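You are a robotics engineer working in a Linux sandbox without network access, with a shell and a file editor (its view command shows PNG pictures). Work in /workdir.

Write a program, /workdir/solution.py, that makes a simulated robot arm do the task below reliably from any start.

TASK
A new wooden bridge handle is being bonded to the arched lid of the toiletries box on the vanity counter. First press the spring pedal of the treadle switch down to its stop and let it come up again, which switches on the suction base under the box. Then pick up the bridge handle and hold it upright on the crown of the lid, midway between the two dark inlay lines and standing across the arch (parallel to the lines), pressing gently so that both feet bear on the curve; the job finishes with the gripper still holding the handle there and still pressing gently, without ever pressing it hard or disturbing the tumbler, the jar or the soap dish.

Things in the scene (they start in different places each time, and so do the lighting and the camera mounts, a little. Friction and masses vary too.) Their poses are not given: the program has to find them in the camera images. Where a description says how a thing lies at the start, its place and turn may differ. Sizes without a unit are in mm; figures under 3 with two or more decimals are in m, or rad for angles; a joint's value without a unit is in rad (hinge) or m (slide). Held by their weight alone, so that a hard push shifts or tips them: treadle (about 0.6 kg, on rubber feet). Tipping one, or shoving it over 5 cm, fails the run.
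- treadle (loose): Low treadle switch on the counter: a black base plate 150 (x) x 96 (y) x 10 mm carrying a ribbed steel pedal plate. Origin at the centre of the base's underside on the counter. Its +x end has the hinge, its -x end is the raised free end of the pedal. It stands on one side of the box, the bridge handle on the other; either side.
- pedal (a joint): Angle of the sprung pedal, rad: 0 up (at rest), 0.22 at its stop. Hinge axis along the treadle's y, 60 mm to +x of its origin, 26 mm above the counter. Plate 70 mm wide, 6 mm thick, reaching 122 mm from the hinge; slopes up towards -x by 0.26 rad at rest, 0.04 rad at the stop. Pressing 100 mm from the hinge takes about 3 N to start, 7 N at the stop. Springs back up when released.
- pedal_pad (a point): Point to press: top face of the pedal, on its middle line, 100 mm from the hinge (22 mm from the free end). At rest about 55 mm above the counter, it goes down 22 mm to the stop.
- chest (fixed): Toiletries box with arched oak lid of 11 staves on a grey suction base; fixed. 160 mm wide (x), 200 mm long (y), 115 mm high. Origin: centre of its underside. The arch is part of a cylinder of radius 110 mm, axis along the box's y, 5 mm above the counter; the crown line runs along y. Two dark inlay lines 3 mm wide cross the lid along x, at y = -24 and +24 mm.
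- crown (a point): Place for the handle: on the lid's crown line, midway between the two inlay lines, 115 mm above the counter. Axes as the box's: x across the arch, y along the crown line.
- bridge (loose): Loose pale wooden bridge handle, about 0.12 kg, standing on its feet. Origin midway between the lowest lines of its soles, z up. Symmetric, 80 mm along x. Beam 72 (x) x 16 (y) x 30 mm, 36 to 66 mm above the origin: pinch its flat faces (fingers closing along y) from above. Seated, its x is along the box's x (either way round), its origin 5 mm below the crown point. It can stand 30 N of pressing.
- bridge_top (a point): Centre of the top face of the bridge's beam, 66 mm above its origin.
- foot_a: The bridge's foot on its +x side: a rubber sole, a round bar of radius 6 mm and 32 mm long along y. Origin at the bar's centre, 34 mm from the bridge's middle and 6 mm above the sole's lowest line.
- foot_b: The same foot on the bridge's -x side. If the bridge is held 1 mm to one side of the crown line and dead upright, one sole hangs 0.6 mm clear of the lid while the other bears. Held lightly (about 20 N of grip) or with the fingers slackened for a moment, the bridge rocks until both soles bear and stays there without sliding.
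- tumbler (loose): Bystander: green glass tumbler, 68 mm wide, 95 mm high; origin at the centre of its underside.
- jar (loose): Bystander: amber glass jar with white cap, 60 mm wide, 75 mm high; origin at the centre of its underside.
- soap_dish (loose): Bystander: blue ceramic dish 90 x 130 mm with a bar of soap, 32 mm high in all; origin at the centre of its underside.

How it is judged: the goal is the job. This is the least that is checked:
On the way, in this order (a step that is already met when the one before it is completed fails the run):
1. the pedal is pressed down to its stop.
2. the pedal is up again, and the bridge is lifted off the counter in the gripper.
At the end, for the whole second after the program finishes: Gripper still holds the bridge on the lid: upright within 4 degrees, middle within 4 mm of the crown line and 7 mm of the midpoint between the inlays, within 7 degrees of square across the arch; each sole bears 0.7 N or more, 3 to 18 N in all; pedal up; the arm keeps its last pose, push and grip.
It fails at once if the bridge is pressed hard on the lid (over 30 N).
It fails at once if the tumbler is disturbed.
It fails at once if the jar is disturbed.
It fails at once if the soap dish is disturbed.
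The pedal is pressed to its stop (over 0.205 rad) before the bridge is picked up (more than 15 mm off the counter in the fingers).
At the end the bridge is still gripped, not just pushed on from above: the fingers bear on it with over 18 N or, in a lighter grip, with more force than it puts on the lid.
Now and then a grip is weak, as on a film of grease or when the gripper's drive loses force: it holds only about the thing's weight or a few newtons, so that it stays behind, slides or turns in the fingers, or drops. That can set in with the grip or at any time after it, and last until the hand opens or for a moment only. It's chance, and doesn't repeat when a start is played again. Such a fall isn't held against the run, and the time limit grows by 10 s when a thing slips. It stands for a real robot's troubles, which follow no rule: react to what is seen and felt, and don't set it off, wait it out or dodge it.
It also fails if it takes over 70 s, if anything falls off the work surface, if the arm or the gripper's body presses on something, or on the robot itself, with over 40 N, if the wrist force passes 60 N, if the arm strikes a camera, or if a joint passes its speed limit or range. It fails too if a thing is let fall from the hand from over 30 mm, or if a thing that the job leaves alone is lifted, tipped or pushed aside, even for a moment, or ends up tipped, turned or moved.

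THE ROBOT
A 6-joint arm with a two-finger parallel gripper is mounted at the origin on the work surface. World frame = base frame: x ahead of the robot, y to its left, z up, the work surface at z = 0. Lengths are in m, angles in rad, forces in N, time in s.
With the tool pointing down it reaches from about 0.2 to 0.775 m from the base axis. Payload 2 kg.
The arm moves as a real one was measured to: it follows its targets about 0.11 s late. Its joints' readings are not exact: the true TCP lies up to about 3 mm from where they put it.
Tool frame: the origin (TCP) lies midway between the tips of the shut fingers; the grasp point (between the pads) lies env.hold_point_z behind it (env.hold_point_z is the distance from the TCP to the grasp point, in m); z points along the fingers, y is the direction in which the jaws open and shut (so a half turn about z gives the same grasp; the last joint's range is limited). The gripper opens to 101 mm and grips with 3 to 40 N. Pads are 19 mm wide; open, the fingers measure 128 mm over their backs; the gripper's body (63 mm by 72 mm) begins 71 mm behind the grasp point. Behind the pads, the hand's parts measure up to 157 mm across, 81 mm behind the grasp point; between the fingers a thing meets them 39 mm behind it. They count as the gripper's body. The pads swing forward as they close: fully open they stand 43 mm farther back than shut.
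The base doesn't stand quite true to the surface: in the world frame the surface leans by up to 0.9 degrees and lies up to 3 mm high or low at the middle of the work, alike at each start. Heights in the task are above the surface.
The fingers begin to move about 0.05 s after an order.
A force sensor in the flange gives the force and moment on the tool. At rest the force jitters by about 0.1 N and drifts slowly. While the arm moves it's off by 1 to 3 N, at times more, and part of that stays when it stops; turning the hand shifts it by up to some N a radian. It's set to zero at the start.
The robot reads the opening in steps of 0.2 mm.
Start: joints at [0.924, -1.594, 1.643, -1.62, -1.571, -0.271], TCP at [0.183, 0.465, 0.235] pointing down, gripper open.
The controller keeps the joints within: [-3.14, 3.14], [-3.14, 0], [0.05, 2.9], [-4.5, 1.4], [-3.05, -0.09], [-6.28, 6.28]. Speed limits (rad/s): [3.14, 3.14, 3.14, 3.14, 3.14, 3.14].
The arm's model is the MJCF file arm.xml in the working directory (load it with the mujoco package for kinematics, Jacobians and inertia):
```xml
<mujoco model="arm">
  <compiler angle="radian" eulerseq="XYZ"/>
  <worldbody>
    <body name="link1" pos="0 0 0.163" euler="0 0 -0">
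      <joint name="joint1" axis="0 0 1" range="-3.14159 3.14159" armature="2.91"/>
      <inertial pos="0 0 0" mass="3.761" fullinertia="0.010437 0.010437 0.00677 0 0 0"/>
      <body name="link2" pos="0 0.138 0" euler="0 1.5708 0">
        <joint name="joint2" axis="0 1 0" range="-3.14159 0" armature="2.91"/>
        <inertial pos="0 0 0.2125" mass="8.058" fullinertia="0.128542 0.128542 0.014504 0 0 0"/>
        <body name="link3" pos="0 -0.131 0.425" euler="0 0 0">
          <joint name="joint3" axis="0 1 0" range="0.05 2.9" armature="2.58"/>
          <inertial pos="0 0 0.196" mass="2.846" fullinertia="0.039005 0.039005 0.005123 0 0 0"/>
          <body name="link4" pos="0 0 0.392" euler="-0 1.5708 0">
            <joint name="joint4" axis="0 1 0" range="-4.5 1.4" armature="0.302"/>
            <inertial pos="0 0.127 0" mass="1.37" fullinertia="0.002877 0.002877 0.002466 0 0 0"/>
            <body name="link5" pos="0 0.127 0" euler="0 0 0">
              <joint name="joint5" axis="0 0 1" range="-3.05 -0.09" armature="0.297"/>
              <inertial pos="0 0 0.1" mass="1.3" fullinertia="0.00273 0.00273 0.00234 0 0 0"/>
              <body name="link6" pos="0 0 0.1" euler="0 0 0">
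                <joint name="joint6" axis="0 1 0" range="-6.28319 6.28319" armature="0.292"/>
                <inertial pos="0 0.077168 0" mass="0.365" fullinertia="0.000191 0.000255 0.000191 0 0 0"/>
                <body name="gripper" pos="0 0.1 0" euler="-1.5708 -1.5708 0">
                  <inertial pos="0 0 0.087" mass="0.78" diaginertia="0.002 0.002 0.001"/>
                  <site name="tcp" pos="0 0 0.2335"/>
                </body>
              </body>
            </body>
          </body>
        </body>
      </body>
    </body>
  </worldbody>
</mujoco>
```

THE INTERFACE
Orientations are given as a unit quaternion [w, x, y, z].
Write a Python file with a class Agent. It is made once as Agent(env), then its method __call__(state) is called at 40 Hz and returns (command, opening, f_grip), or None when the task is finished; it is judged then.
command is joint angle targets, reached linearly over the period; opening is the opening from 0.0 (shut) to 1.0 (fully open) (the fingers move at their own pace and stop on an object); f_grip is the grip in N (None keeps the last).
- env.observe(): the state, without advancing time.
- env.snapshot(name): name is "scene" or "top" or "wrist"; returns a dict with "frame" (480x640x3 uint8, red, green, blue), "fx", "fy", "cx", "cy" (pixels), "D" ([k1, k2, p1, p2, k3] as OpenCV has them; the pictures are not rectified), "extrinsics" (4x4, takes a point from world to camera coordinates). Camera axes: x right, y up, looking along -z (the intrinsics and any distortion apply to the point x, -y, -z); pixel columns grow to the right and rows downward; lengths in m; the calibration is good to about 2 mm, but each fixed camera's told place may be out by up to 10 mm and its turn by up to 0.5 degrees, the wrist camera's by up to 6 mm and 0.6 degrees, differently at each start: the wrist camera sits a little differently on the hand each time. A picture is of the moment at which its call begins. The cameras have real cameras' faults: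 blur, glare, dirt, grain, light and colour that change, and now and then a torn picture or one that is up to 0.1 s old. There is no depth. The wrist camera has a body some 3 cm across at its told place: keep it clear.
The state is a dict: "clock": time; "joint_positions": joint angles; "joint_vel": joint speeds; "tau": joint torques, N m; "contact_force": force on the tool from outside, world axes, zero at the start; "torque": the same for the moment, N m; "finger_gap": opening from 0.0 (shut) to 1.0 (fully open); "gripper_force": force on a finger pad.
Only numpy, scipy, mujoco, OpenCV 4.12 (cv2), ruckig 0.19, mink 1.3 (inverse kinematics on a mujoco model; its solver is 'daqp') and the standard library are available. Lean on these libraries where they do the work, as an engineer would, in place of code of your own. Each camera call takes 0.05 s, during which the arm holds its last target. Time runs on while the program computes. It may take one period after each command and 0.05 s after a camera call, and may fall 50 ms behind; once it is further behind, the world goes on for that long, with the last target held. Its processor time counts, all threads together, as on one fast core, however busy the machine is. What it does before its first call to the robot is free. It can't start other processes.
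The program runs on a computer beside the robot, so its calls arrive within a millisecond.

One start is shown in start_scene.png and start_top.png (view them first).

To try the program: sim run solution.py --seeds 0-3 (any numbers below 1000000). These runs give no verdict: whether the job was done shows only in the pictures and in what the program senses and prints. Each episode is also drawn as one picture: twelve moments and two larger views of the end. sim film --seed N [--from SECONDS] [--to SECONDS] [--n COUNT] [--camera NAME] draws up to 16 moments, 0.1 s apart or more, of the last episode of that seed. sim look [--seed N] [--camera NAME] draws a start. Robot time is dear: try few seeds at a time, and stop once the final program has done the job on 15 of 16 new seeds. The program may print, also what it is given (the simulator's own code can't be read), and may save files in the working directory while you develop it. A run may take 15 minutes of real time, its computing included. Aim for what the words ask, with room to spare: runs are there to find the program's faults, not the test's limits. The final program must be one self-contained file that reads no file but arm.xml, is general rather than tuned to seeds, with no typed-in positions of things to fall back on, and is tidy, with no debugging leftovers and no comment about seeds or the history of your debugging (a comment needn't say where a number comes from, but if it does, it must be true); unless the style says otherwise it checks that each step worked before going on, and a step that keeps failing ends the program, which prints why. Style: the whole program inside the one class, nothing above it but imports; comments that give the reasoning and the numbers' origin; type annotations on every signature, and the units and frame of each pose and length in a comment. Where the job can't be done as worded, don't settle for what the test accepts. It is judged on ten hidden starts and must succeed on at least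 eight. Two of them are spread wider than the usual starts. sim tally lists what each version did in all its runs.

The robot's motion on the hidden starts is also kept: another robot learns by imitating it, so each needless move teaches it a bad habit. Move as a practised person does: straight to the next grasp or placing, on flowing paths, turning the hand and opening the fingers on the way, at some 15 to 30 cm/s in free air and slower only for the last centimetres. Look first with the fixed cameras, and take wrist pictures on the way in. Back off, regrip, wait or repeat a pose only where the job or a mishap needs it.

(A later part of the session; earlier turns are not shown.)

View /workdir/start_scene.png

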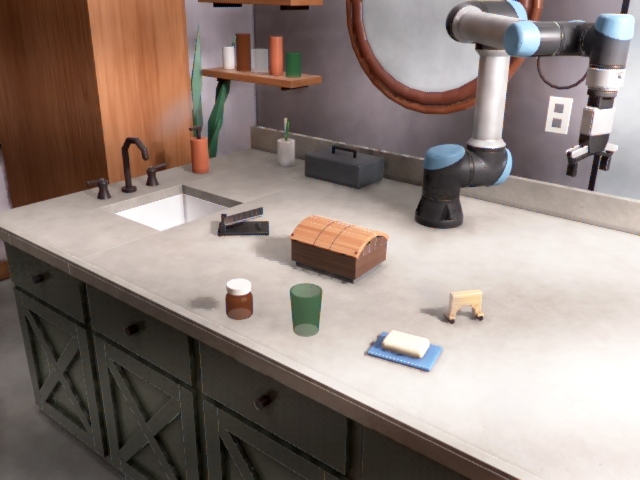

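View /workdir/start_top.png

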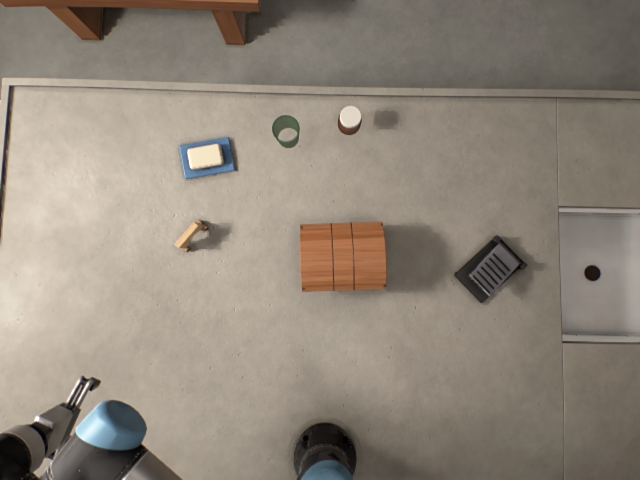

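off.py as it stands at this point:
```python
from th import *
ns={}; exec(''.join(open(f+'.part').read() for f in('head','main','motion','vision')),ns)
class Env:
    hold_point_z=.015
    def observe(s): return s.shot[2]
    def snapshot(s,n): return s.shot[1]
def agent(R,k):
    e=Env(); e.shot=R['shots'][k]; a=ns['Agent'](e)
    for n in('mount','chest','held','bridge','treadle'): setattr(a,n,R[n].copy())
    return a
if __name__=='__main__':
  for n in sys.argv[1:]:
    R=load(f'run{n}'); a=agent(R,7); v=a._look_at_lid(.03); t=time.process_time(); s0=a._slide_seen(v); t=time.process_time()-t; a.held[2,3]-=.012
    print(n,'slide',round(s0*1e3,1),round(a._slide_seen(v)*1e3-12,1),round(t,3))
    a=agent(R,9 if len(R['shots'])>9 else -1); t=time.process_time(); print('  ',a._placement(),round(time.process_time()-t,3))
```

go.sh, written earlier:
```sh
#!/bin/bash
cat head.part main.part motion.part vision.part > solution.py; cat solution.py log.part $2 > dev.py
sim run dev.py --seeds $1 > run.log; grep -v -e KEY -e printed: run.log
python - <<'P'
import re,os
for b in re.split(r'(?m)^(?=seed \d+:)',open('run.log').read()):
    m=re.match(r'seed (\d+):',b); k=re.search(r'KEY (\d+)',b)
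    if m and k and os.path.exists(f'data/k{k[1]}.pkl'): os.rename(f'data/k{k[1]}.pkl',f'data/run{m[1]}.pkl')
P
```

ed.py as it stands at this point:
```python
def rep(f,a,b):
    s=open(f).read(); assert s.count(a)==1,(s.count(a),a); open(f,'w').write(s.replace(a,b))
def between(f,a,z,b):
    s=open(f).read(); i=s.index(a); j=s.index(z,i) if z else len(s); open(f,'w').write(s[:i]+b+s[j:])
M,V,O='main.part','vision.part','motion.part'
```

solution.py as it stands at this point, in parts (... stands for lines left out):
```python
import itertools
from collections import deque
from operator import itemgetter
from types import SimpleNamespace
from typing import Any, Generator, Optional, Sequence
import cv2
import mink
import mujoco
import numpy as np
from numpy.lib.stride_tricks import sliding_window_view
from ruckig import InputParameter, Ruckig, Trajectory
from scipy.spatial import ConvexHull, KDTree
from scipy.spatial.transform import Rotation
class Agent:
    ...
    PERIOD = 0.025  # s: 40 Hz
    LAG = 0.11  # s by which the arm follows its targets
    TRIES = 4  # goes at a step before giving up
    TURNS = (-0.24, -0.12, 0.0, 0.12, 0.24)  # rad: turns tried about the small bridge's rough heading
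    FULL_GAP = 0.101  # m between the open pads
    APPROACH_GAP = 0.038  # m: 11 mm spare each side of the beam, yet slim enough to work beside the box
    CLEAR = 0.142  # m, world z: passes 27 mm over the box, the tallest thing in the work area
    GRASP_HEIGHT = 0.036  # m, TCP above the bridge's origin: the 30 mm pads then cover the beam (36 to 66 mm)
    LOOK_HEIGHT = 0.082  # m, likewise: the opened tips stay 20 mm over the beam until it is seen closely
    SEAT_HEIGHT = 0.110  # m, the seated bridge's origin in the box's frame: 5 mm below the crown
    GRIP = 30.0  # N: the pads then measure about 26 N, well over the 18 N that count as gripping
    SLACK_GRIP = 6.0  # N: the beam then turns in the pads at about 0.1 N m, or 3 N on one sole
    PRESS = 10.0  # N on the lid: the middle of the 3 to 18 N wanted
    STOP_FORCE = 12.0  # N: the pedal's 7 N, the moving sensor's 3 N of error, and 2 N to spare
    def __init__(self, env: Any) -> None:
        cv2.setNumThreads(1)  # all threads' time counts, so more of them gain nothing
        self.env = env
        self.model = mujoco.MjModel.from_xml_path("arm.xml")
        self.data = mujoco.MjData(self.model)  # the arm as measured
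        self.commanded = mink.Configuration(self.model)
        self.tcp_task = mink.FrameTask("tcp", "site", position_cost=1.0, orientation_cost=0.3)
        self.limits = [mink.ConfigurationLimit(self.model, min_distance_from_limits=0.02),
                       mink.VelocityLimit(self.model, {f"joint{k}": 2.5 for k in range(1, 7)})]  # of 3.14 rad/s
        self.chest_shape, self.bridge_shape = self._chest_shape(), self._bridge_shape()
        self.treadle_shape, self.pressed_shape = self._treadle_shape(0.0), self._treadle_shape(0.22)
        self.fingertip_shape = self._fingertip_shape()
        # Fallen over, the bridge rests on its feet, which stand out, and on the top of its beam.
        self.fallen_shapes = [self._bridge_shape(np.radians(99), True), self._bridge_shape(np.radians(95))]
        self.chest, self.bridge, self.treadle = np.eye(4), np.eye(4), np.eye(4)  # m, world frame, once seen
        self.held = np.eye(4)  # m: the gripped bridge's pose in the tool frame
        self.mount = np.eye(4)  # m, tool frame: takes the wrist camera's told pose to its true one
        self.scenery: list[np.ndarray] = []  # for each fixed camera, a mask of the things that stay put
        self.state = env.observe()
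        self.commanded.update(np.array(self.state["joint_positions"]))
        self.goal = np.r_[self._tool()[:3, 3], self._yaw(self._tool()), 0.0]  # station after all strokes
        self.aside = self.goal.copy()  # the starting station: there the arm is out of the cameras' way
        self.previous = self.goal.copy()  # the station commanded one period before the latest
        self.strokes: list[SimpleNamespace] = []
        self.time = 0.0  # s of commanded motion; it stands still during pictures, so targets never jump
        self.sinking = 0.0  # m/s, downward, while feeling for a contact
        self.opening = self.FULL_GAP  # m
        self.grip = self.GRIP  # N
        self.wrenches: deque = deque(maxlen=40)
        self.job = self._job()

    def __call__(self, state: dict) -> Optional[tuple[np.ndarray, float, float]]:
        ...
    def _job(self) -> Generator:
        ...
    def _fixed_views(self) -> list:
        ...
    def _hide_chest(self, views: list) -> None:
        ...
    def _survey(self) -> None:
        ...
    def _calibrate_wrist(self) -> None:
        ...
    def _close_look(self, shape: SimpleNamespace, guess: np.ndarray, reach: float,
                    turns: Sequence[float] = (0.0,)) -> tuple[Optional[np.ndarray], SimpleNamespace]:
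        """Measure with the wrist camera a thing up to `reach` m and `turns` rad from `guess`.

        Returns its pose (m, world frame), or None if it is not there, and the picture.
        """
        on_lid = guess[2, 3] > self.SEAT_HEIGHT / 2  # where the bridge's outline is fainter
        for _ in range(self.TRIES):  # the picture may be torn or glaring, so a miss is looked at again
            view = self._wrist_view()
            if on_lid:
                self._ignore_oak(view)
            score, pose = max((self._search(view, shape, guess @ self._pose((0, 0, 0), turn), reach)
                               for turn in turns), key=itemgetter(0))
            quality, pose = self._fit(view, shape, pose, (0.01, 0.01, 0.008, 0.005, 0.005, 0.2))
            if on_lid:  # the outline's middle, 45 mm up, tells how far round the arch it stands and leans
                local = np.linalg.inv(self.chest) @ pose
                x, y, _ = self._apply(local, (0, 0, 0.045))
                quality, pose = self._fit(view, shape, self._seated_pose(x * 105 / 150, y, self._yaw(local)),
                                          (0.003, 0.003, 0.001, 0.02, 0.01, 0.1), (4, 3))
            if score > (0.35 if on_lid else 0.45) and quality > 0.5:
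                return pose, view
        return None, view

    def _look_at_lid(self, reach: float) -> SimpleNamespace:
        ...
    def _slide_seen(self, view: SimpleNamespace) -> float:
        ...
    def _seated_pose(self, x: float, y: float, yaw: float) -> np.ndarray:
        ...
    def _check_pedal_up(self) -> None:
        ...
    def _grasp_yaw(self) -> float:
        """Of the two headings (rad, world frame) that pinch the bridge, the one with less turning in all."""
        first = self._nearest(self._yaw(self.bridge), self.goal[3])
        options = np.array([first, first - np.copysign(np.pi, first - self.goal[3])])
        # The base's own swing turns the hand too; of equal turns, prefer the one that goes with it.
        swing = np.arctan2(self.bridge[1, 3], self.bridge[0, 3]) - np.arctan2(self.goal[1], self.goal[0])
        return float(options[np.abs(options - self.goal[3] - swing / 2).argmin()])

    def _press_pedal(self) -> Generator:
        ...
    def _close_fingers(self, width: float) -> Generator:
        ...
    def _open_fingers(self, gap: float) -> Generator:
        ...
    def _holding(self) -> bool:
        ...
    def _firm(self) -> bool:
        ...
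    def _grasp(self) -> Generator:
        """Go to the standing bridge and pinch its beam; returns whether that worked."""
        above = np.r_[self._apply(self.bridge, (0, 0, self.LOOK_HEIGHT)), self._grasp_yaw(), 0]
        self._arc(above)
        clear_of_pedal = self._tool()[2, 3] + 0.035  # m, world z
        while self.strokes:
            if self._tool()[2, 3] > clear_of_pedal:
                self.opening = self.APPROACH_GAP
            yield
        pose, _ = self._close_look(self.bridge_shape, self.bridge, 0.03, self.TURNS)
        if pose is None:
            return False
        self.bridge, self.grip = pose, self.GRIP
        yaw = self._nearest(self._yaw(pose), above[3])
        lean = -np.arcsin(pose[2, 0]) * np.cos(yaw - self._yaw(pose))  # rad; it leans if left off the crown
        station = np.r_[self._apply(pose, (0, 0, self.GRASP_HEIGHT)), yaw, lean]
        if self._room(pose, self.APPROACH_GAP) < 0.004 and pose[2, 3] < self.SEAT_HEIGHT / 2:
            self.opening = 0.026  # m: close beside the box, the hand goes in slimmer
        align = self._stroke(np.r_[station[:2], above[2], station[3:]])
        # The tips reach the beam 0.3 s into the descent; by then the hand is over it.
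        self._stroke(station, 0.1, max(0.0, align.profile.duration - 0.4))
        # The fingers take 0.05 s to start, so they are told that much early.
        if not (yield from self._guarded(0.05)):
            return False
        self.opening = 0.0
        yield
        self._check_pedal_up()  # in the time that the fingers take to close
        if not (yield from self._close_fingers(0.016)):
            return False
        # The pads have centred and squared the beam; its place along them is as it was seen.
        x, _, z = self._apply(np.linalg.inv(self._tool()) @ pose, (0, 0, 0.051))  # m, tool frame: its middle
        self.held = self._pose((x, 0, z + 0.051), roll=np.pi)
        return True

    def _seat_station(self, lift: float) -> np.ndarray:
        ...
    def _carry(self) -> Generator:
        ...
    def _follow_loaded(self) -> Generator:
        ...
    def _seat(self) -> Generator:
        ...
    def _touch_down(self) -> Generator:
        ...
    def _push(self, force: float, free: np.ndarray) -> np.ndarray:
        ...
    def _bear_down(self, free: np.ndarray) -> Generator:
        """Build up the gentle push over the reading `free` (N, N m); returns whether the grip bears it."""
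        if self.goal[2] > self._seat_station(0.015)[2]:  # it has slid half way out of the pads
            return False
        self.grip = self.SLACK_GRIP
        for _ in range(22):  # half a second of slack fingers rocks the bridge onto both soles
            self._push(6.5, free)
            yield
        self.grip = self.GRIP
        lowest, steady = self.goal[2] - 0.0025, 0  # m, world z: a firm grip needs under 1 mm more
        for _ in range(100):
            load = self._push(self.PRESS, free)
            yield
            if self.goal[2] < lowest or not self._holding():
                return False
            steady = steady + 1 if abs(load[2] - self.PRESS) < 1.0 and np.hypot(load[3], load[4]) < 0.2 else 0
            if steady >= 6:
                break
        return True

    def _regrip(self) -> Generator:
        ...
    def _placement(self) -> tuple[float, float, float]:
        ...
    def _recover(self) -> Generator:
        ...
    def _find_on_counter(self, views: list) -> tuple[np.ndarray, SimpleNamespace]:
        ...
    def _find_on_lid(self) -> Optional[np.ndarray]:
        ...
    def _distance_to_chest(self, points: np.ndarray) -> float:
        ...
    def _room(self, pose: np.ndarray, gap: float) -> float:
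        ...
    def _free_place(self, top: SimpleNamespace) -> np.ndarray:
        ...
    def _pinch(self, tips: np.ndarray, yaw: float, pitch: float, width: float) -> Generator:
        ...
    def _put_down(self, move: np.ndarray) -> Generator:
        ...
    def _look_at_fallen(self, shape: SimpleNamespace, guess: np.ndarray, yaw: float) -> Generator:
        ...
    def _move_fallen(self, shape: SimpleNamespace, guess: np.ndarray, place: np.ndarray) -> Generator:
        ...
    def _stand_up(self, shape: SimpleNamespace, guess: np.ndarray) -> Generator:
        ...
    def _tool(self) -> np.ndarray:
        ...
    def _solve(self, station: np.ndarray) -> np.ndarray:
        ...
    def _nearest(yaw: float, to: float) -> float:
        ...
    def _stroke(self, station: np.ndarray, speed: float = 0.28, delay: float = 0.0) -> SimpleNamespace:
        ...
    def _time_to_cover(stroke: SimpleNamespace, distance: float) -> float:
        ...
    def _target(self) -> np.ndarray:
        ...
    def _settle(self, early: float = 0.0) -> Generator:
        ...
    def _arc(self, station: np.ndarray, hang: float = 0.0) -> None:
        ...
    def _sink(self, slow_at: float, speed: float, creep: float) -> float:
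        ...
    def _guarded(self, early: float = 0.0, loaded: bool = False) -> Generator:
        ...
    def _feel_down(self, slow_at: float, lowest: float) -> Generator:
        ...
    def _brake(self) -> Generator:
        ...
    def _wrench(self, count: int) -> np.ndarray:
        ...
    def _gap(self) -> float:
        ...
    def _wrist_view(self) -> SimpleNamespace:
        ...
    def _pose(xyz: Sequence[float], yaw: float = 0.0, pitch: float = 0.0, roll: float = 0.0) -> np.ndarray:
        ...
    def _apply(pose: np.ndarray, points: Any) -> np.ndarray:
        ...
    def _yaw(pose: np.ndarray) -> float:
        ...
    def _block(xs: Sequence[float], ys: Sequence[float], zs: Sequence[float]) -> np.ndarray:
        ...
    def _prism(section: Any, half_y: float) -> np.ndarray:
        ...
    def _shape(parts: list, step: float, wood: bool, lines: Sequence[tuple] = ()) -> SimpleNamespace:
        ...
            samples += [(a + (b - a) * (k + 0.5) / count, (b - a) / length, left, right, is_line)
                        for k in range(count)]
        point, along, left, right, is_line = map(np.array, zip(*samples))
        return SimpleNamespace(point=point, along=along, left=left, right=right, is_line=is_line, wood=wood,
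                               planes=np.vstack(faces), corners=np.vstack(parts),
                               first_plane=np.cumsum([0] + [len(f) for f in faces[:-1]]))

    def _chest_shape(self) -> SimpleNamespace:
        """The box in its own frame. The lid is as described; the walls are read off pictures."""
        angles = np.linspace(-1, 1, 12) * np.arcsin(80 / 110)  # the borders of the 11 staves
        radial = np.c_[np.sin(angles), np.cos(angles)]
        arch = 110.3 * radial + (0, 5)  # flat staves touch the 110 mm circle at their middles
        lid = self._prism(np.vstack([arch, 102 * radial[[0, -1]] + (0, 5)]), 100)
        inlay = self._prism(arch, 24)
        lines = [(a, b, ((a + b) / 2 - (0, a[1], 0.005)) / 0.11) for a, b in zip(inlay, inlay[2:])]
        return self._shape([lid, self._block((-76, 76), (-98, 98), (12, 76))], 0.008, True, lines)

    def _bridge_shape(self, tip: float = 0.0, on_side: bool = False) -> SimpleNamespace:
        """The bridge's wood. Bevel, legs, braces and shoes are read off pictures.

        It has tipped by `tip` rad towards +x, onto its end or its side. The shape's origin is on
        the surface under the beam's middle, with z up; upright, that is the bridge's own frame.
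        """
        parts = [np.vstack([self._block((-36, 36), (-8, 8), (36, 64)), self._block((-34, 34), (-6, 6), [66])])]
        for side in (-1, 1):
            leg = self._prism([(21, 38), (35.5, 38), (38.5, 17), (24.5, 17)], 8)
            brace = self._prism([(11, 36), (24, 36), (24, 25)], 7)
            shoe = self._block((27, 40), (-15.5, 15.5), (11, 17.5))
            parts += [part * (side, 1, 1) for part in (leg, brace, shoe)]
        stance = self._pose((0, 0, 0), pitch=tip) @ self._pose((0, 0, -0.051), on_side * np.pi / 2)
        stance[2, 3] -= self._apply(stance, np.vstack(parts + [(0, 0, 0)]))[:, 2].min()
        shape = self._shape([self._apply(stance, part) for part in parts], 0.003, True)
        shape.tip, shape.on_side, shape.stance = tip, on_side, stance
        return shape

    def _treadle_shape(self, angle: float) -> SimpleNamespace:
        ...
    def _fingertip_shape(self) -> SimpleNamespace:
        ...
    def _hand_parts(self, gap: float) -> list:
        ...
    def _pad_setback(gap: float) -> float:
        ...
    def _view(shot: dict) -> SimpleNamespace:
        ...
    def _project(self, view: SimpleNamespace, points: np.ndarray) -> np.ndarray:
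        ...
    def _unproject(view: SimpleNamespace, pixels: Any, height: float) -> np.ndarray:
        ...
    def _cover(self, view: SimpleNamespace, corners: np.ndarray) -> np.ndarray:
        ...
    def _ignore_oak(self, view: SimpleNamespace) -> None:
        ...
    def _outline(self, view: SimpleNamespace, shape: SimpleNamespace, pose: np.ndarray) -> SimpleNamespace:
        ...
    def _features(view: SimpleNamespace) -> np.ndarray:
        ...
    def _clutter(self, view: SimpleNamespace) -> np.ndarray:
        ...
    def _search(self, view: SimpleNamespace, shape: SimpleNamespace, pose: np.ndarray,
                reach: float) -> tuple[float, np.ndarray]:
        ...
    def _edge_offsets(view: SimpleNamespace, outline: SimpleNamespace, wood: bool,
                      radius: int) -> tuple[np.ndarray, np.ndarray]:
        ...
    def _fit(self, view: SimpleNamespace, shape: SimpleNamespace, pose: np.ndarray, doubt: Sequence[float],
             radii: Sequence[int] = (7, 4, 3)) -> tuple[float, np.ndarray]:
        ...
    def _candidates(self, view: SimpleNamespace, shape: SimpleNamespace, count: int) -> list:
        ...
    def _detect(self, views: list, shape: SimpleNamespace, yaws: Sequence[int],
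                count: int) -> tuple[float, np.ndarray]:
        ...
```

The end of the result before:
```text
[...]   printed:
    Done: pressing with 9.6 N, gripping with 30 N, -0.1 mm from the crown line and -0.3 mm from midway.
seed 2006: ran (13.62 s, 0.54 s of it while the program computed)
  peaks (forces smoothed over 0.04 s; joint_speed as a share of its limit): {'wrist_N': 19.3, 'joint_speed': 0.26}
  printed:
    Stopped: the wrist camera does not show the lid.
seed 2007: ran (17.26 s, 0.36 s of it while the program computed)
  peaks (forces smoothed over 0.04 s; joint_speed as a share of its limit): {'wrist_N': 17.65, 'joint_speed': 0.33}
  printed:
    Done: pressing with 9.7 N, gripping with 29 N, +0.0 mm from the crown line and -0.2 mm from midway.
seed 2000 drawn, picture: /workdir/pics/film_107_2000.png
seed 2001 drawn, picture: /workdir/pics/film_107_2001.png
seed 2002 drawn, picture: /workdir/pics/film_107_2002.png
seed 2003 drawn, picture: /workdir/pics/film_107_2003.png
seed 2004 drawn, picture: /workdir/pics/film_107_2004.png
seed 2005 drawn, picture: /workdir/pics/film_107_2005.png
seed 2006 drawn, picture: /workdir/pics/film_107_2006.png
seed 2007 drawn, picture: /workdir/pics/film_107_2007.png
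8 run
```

```bash
cd /workdir; ./go.sh 2006; python - <<'E'
from off import *
R=load('run2006'); ims=[]
for k in (4,7,-1):
    a=agent(R,k); v=a._wrist_view(); sc,p=a._search(v,a.chest_shape,a.chest,.03); q,p2=a._fit(v,a.chest_shape,p,(.01,.01,.008,.005,.005,.2)); print(sc,q,desc(a.chest),desc(p),desc(p2))
    ims.append(draw(v,[(C,p2)],1,1))
sheet(ims,3)
E
```

View /workdir/pics/w.png

```text
seed 2006: ran (13.46 s, 0.41 s of it while the program computed)
  peaks (forces smoothed over 0.04 s; joint_speed as a share of its limit): {'wrist_N': 18.61, 'joint_speed': 0.26}
    det 0.73 | det 0.72 | det 0.57 | 0.5 finge q0.99 [0.8 1.8 3.6] z238.6 s0.87 | 3.9 tread q0.82 [-0.6  1.1  0.8] z0.8 s0.48 | 8.5 bridg q0.71 [-0.6 -2.  -5.7] z-5.7 s0.71 | 12.0 chest q0.76 [-1.5 -3.3 -2.5] z-2.5 s0.37 | 12.0 chest q0.72 [ 0.7  2.4 -3.1] z-3.1 s0.34 | 12.1 chest q0.64 [-0.2  2.2 -3. ] z-3.0 s0.37 | 12.1 chest q0.75 [-0.6  2.4 -3.2] z-3.2 s0.36
    Stopped: the wrist camera does not show the lid.
seed 2006 drawn, picture: /workdir/pics/film_108_2006.png
1 run
0.24531090065975544 0.65625 [672.8 -26.6  -0.   -8.2  -0.    0. ] [666.3 -31.9  -0.   -8.2  -0.    0. ] [664.6 -35.1  -3.9  -8.5   0.   -0. ]
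0.3673742406621877 0.7610619469026548 [672.8 -26.6  -0.   -8.2  -0.    0. ] [660.9 -23.1  -0.   -8.2  -0.    0. ] [659.4 -26.5  -2.5  -7.9   0.    0. ]
0.3644382126796886 0.7454545454545455 [672.8 -26.6  -0.   -8.2  -0.    0. ] [660.1 -28.7  -0.   -8.2  -0.    0. ] [659.5 -26.2  -3.2  -7.8   0.    0. ]
```

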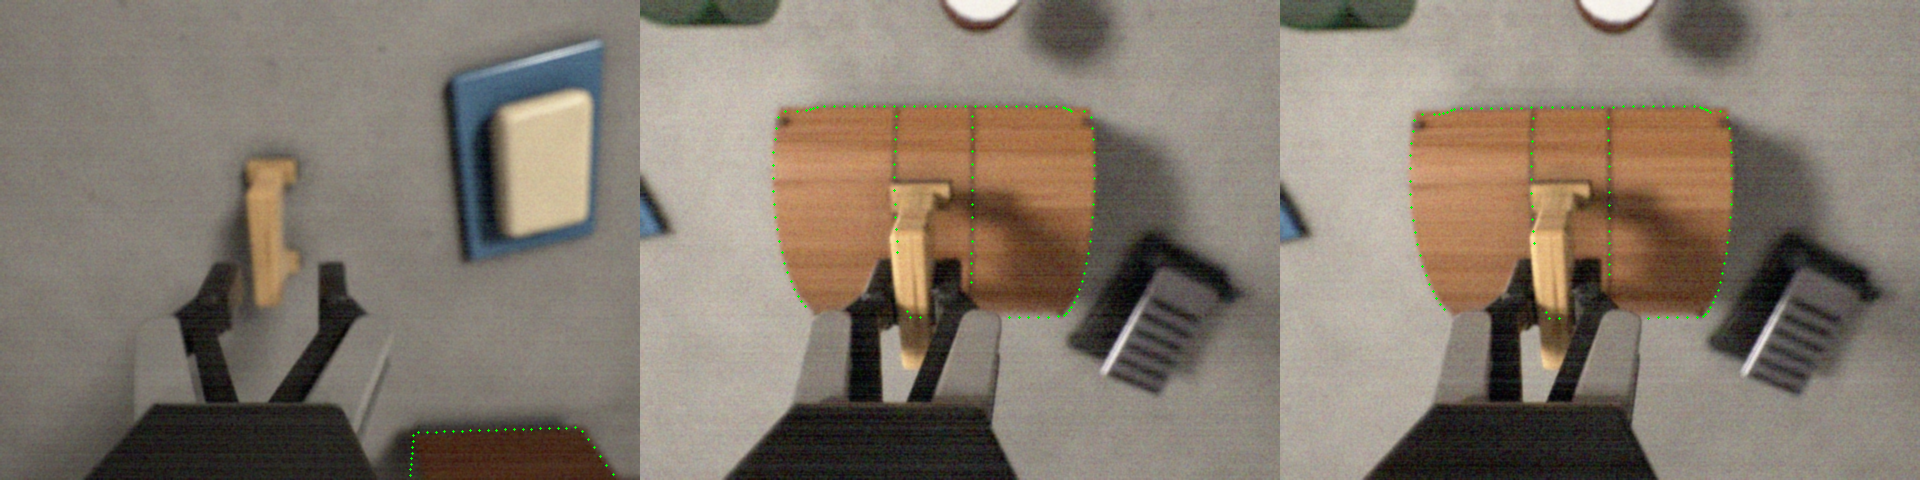

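```bash
cd /workdir; cat > o3.py <<'E'
from off import *
import textwrap
src=open('vision.part').read(); i=src.index('    def _chest_shape'); code=textwrap.dedent(src[i:src.index('    def _bridge_shape')])
runs=[0,1,2,4,6,7,8,9,11,12,13,100,103,120,134,2006]; Rs=[load(f'run{n}') for n in runs]; As=[agent(R,7) for R in Rs]
for wx,wy in((76,98),(74,98),(72,98),(70,98),(72,96),(72,100)):
    g=dict(ns); exec(code.replace('(-76, 76), (-98, 98)',f'(-{wx},{wx}),(-{wy},{wy})'),g); sh=g['_chest_shape'](As[0]); q1=[];q2=[]
    for a,R in zip(As,Rs):
        q1.append(a._fit(a._wrist_view(),sh,a._search(a._wrist_view(),sh,a.chest,.03)[1],(.01,.01,.008,.005,.005,.2))[0])
        v=a._view(R['shots'][1][1]); p=a._fit(v,sh,a._search(v,sh,a.chest,.03)[1],(.003,.003,.003,.005,.005,.1),(3,2,2))[1]; q2.append(np.abs(a._edge_offsets(v,a._outline(v,sh,p),True,2)[0]).mean())
    print(wx,wy,np.mean(q1).round(3),np.min(q1).round(2),np.mean(q2).round(3))
for n,a,R in zip(runs,As,Rs):
    out=[]
    for k,sh,p,off in((3,a.treadle_shape,a.treadle,0),(4,a.bridge_shape,a.bridge,0),(7,a.chest_shape,a.chest,0),(3,a.treadle_shape,a.treadle@a._pose((0,0,0),np.pi),0),(3,a.bridge_shape,a.treadle,0)):
        a.env.shot=R['shots'][k]; v=a._wrist_view(); s0,p=a._search(v,sh,p,.03); q,p=a._fit(v,sh,p,(.01,.01,.008,.005,.005,.2)); s1=a._search(v,sh,p,.001)[0]
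        v.image=cv2.GaussianBlur(v.image,(0,0),1.3); v.wood=cv2.GaussianBlur(v.wood,(0,0),1.3); v.features=None
        out.append(f'q{q:.2f} {s1:.2f} {a._search(v,sh,p,.001)[0]:.2f}')
    print(n,' | '.join(out))
a=As[-1]; a.env.shot=Rs[-1]['shots'][4]; v=a._wrist_view(); c=a._unproject(v,[[535,160]],.04)[0]*(1,1,0)
for sh in(a.bridge_shape,a.treadle_shape):
    s,p=max((a._search(v,sh,a._pose(c,y),.04) for y in np.arange(0,6.28,.1)),key=lambda x:x[0]); q,p=a._fit(v,sh,p,(.01,.01,.008,.005,.005,.2)); print('soap',s,q,a._search(v,sh,p,.001)[0])
E
OMP_NUM_THREADS=1 python o3.py
```

```text
76 98 0.905 0.76 0.663
74 98 0.93 0.79 0.657
72 98 0.928 0.78 0.659
70 98 0.929 0.8 0.623
72 96 0.928 0.78 0.634
72 100 0.929 0.79 0.654
0 q0.74 0.75 0.75 | q0.78 0.78 0.77 | q0.98 0.79 0.78 | q0.43 0.53 0.53 | q0.68 0.20 0.19
1 q0.81 0.73 0.72 | q0.93 0.79 0.79 | q0.91 0.74 0.74 | q0.47 0.55 0.55 | q0.14 0.09 0.09
2 q0.82 0.75 0.74 | q0.69 0.80 0.79 | q0.87 0.72 0.70 | q0.48 0.52 0.52 | q0.27 0.16 0.16
4 q0.75 0.73 0.72 | q0.88 0.78 0.77 | q0.97 0.74 0.73 | q0.44 0.69 0.70 | q0.34 0.02 -0.01
6 q0.75 0.73 0.74 | q0.86 0.77 0.77 | q0.93 0.72 0.72 | q0.40 0.50 0.52 | q0.35 0.16 0.16
7 q0.67 0.76 0.75 | q0.83 0.81 0.79 | q0.98 0.77 0.76 | q0.26 0.58 0.58 | q0.31 0.13 0.13
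8 q0.64 0.70 0.70 | q0.69 0.74 0.74 | q0.98 0.80 0.79 | q0.38 0.64 0.65 | q0.25 0.12 0.12
9 q0.74 0.70 0.70 | q0.69 0.75 0.74 | q0.80 0.73 0.72 | q0.43 0.49 0.50 | q0.31 0.11 0.11
11 q0.67 0.71 0.71 | q0.65 0.80 0.80 | q0.97 0.80 0.80 | q0.38 0.51 0.52 | q0.33 0.15 0.14
12 q0.73 0.73 0.72 | q0.81 0.73 0.73 | q0.93 0.71 0.69 | q0.40 0.54 0.54 | q0.39 0.22 0.21
13 q0.69 0.74 0.74 | q0.80 0.75 0.74 | q0.88 0.72 0.71 | q0.38 0.68 0.69 | q0.39 0.16 0.14
100 q0.73 0.77 0.76 | q0.71 0.75 0.74 | q0.90 0.72 0.70 | q0.43 0.62 0.62 | q0.19 0.16 0.16
103 q0.70 0.68 0.68 | q0.84 0.69 0.69 | q0.82 0.72 0.70 | q0.34 0.60 0.60 | q0.38 0.27 0.26
120 q0.68 0.73 0.73 | q0.76 0.66 0.65 | q0.92 0.75 0.74 | q0.41 0.65 0.65 | q0.29 0.19 0.19
134 q0.65 0.67 0.66 | q0.82 0.72 0.71 | q0.88 0.68 0.67 | q0.30 0.44 0.45 | q0.16 0.01 0.00
2006 q0.84 0.51 0.57 | q0.69 0.71 0.76 | q0.76 0.54 0.60 | q0.57 0.37 0.43 | q0.64 0.16 0.17
soap 0.30010782954413684 0.42857142857142855 0.2743603587150574
soap 0.3762092899210793 0.4536082474226804 0.3199153505915557
```

```bash
cd /workdir; python - <<'E'
from ed import *
rep(V,"(-76, 76), (-98, 98)","(-71, 71), (-97, 97)")
rep(M,"  # where the bridge's outline is fainter","  # only the bridge, after a slip")
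rep(M,'''            score, pose = max((self._search(view, shape, guess @ self._pose((0, 0, 0), turn), reach)
                               for turn in turns), key=itemgetter(0))''','''            _, pose = max((self._search(view, shape, guess @ self._pose((0, 0, 0), turn), reach)
                           for turn in turns), key=itemgetter(0))''')
rep(M,"            if score > (0.35 if on_lid else 0.45) and quality > 0.5:","            # Once fitted, the right thing scores 0.5 or more even in a grainy picture, a wrong one about 0.3.\n            if quality > 0.5 and self._search(view, shape, pose, 0.001)[0] > 0.35:")
rep(M,'''        """Build up the gentle push over the reading `free` (N, N m); returns whether the grip bears it."""''','''        """Build up the gentle push over the reading `free` (N, N m); returns False if the grip gives way."""''')
rep(M,'''        """Of the two headings (rad, world frame) that pinch the bridge, the one with less turning in all."""''','''        """Of the two headings (rad, world frame) that pinch the bridge, the one that takes less turning."""''')
rep(M,"# The base's own swing turns the hand too; of equal turns, prefer the one that goes with it.","# The base's swing turns the hand too. Half of it weighs the hand's turn and the last joint's alike.")
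rep(M,"+ 0.035  # m, world z\n","+ 0.035  # m, world z: the fingers stay shut until off the pedal\n")
E
cat head.part main.part motion.part vision.part > solution.py; awk 'length>120' solution.py; sim run solution.py --seeds 2006 | grep -v printed; sim run solution.py --seeds 3000-3007 | grep -v -e printed -e drawn
```

```text
seed 2006: ran (16.04 s, 0.49 s of it while the program computed)
  peaks (forces smoothed over 0.04 s; joint_speed as a share of its limit): {'wrist_N': 18.92, 'joint_speed': 0.26}
    Done: pressing with 9.7 N, gripping with 32 N, -0.0 mm from the crown line and -0.1 mm from midway.
seed 2006 drawn, picture: /workdir/pics/film_109_2006.png
1 run
seed 3000: ran (18.11 s, 0.26 s of it while the program computed)
  peaks (forces smoothed over 0.04 s; joint_speed as a share of its limit): {'wrist_N': 17.99, 'joint_speed': 0.3}
    Done: pressing with 9.7 N, gripping with 30 N, +0.5 mm from the crown line and -0.1 mm from midway.
seed 3001: ran (15.34 s, 0.42 s of it while the program computed)
  peaks (forces smoothed over 0.04 s; joint_speed as a share of its limit): {'wrist_N': 19.07, 'joint_speed': 0.24}
    Done: pressing with 9.7 N, gripping with 29 N, +0.1 mm from the crown line and -0.0 mm from midway.
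seed 3002: ran (13.61 s, 0.26 s of it while the program computed)
  peaks (forces smoothed over 0.04 s; joint_speed as a share of its limit): {'wrist_N': 20.36, 'joint_speed': 0.28}
    Done: pressing with 9.7 N, gripping with 29 N, +0.3 mm from the crown line and +0.0 mm from midway.
seed 3003: ran (15.26 s, 0.53 s of it while the program computed)
  peaks (forces smoothed over 0.04 s; joint_speed as a share of its limit): {'wrist_N': 16.64, 'joint_speed': 0.27}
    Done: pressing with 9.7 N, gripping with 29 N, -0.0 mm from the crown line and +0.0 mm from midway.
seed 3004: ran (16.73 s, 0.38 s of it while the program computed)
  peaks (forces smoothed over 0.04 s; joint_speed as a share of its limit): {'wrist_N': 18.43, 'joint_speed': 0.47}
    Done: pressing with 9.6 N, gripping with 32 N, +0.1 mm from the crown line and -0.0 mm from midway.
seed 3005: ran (16.63 s, 0.48 s of it while the program computed)
  peaks (forces smoothed over 0.04 s; joint_speed as a share of its limit): {'wrist_N': 17.88, 'joint_speed': 0.59}
    Done: pressing with 9.6 N, gripping with 29 N, +0.1 mm from the crown line and +0.2 mm from midway.
seed 3006: ran (18.04 s, 0.44 s of it while the program computed)
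  peaks (forces smoothed over 0.04 s; joint_speed as a share of its limit): {'wrist_N': 19.47, 'joint_speed': 0.36}
    Done: pressing with 9.8 N, gripping with 29 N, -0.0 mm from the crown line and +0.0 mm from midway.
seed 3007: ran (17.21 s, 0.48 s of it while the program computed)
  peaks (forces smoothed over 0.04 s; joint_speed as a share of its limit): {'wrist_N': 17.97, 'joint_speed': 0.49}
    Done: pressing with 9.6 N, gripping with 29 N, +0.1 mm from the crown line and -0.1 mm from midway.
8 run
```

```bash
cd /workdir; sim run solution.py --seeds 3008-3015 | grep -v -e printed -e drawn; python - <<'E'
import glob,cv2,numpy as np,ast
ims=[cv2.imread(sorted(glob.glob(f'pics/film_*_{s}.png'))[-1])[735:1045,70:490] for s in range(3000,3016)]
cv2.imwrite('pics/w.png',np.vstack([np.hstack(ims[i:i+4]) for i in range(0,16,4)]))
t=ast.parse(open('solution.py').read()); print({type(n).__name__ for n in t.body})
fs=[f for f in ast.walk(t) if isinstance(f,(ast.FunctionDef,ast.Lambda))]; src=open('solution.py').read()
print('unannotated',[f.name for f in fs if f.returns is None or any(a.annotation is None and a.arg!='self' for a in f.args.args)],'unused',[f.name for f in fs if src.count(f.name)<2])
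E
grep -n -i -e seed -e debug -e "open(" solution.py; sim tally | tail -25
```

View /workdir/pics/w.png

```text
seed 3008: ran (17.42 s, 0.19 s of it while the program computed)
  peaks (forces smoothed over 0.04 s; joint_speed as a share of its limit): {'wrist_N': 19.63, 'joint_speed': 0.27}
    The grip gives way: taking hold afresh while the bridge stands on the lid.
    Done: pressing with 9.7 N, gripping with 29 N, +0.2 mm from the crown line and -0.1 mm from midway.
seed 3009: ran (20.39 s, 0.37 s of it while the program computed)
  peaks (forces smoothed over 0.04 s; joint_speed as a share of its limit): {'wrist_N': 17.71, 'joint_speed': 0.27}
    The grip gives way: taking hold afresh while the bridge stands on the lid.
    Done: pressing with 9.5 N, gripping with 29 N, +0.0 mm from the crown line and -0.1 mm from midway.
seed 3010: ran (18.41 s, 0.36 s of it while the program computed)
  peaks (forces smoothed over 0.04 s; joint_speed as a share of its limit): {'wrist_N': 17.59, 'joint_speed': 0.26}
    Done: pressing with 9.9 N, gripping with 29 N, +0.2 mm from the crown line and +0.0 mm from midway.
seed 3011: ran (15.98 s, 0.36 s of it while the program computed)
  peaks (forces smoothed over 0.04 s; joint_speed as a share of its limit): {'wrist_N': 20.15, 'joint_speed': 0.21}
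    Done: pressing with 9.7 N, gripping with 29 N, +0.3 mm from the crown line and +0.2 mm from midway.
seed 3012: ran (15.44 s, 0.27 s of it while the program computed)
  peaks (forces smoothed over 0.04 s; joint_speed as a share of its limit): {'wrist_N': 17.17, 'joint_speed': 0.51}
    Done: pressing with 9.7 N, gripping with 32 N, +0.5 mm from the crown line and +0.2 mm from midway.
seed 3013: ran (15.35 s, 0.53 s of it while the program computed)
  peaks (forces smoothed over 0.04 s; joint_speed as a share of its limit): {'wrist_N': 18.71, 'joint_speed': 0.22}
    Done: pressing with 9.8 N, gripping with 29 N, +0.2 mm from the crown line and +0.0 mm from midway.
seed 3014: ran (14.78 s, 0.46 s of it while the program computed)
  peaks (forces smoothed over 0.04 s; joint_speed as a share of its limit): {'wrist_N': 19.67, 'joint_speed': 0.22}
    Done: pressing with 9.9 N, gripping with 29 N, +0.0 mm from the crown line and -0.5 mm from midway.
seed 3015: ran (14.76 s, 0.48 s of it while the program computed)
  peaks (forces smoothed over 0.04 s; joint_speed as a share of its limit): {'wrist_N': 18.67, 'joint_speed': 0.22}
    Done: pressing with 9.8 N, gripping with 30 N, +0.3 mm from the crown line and -0.0 mm from midway.
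8 run
{'Import', 'ImportFrom', 'ClassDef'}
unannotated [] unused ['__init__', '__call__']
versions 1-4: 63 runs
version 5, dev.py: 2 runs, on seeds 2-3; peak wrist force 19 N, highest fall 0 mm, largest shift of a thing to be left alone 0 mm
version 6, dev.py: 2 runs, on seeds 2-3; peak wrist force 19 N, highest fall 0 mm, largest shift of a thing to be left alone 0 mm
version 7, dev.py: 10 runs, on seeds 4-13; peak wrist force 22 N, highest fall 1 mm, largest shift of a thing to be left alone 0 mm
version 8, dev.py: 6 runs, on seeds 20-25; peak wrist force 70 N, highest fall 102 mm, largest shift of a thing to be left alone 0 mm
version 9, dev.py: 4 runs, on seeds 20-21,24-25; peak wrist force 19 N, highest fall 114 mm, largest shift of a thing to be left alone 0 mm
version 10, dev.py: 4 runs, on seeds 20-21,24-25; peak wrist force 25 N, highest fall 113 mm, largest shift of a thing to be left alone 0 mm
version 11, dev.py: 3 runs, on seeds 9-10,21; peak wrist force 19 N, highest fall 0 mm, largest shift of a thing to be left alone 0 mm
version 12, dev.py: 4 runs, on seeds 100,103,120,134; peak wrist force 19 N, highest fall 0 mm, largest shift of a thing to be left alone 0 mm
version 13, dev.py: 1 runs, on seeds 25; peak wrist force 20 N, highest fall 112 mm, largest shift of a thing to be left alone 0 mm
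version 14, solution.py: 8 runs, on seeds 2000-2007; peak wrist force 20 N, highest fall 0 mm, largest shift of a thing to be left alone 0 mm
version 15, dev.py: 1 runs, on seeds 2006; peak wrist force 19 N, highest fall 0 mm, largest shift of a thing to be left alone 0 mm
version 16, solution.py as it stands: 17 runs, on seeds 2006,3000-3015; peak wrist force 20 N, highest fall 0 mm, largest shift of a thing to be left alone 0 mm
```

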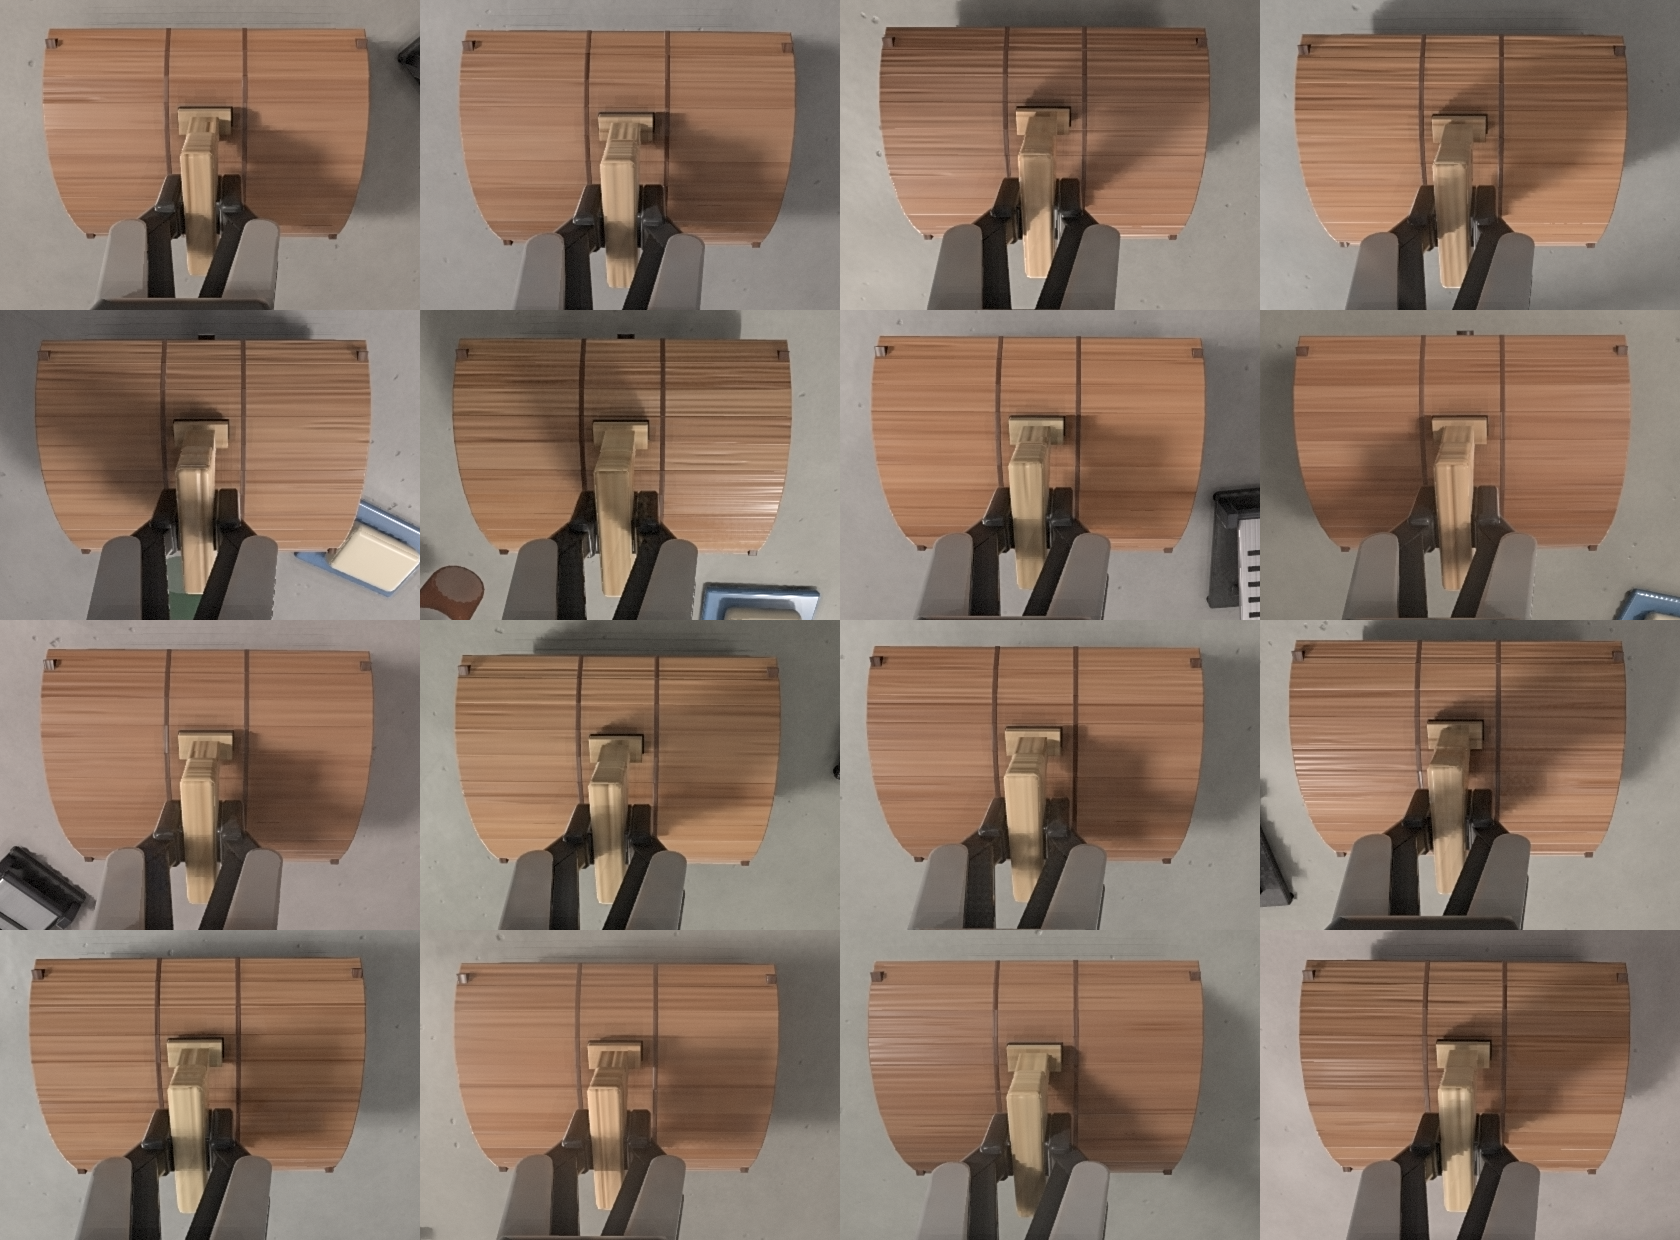

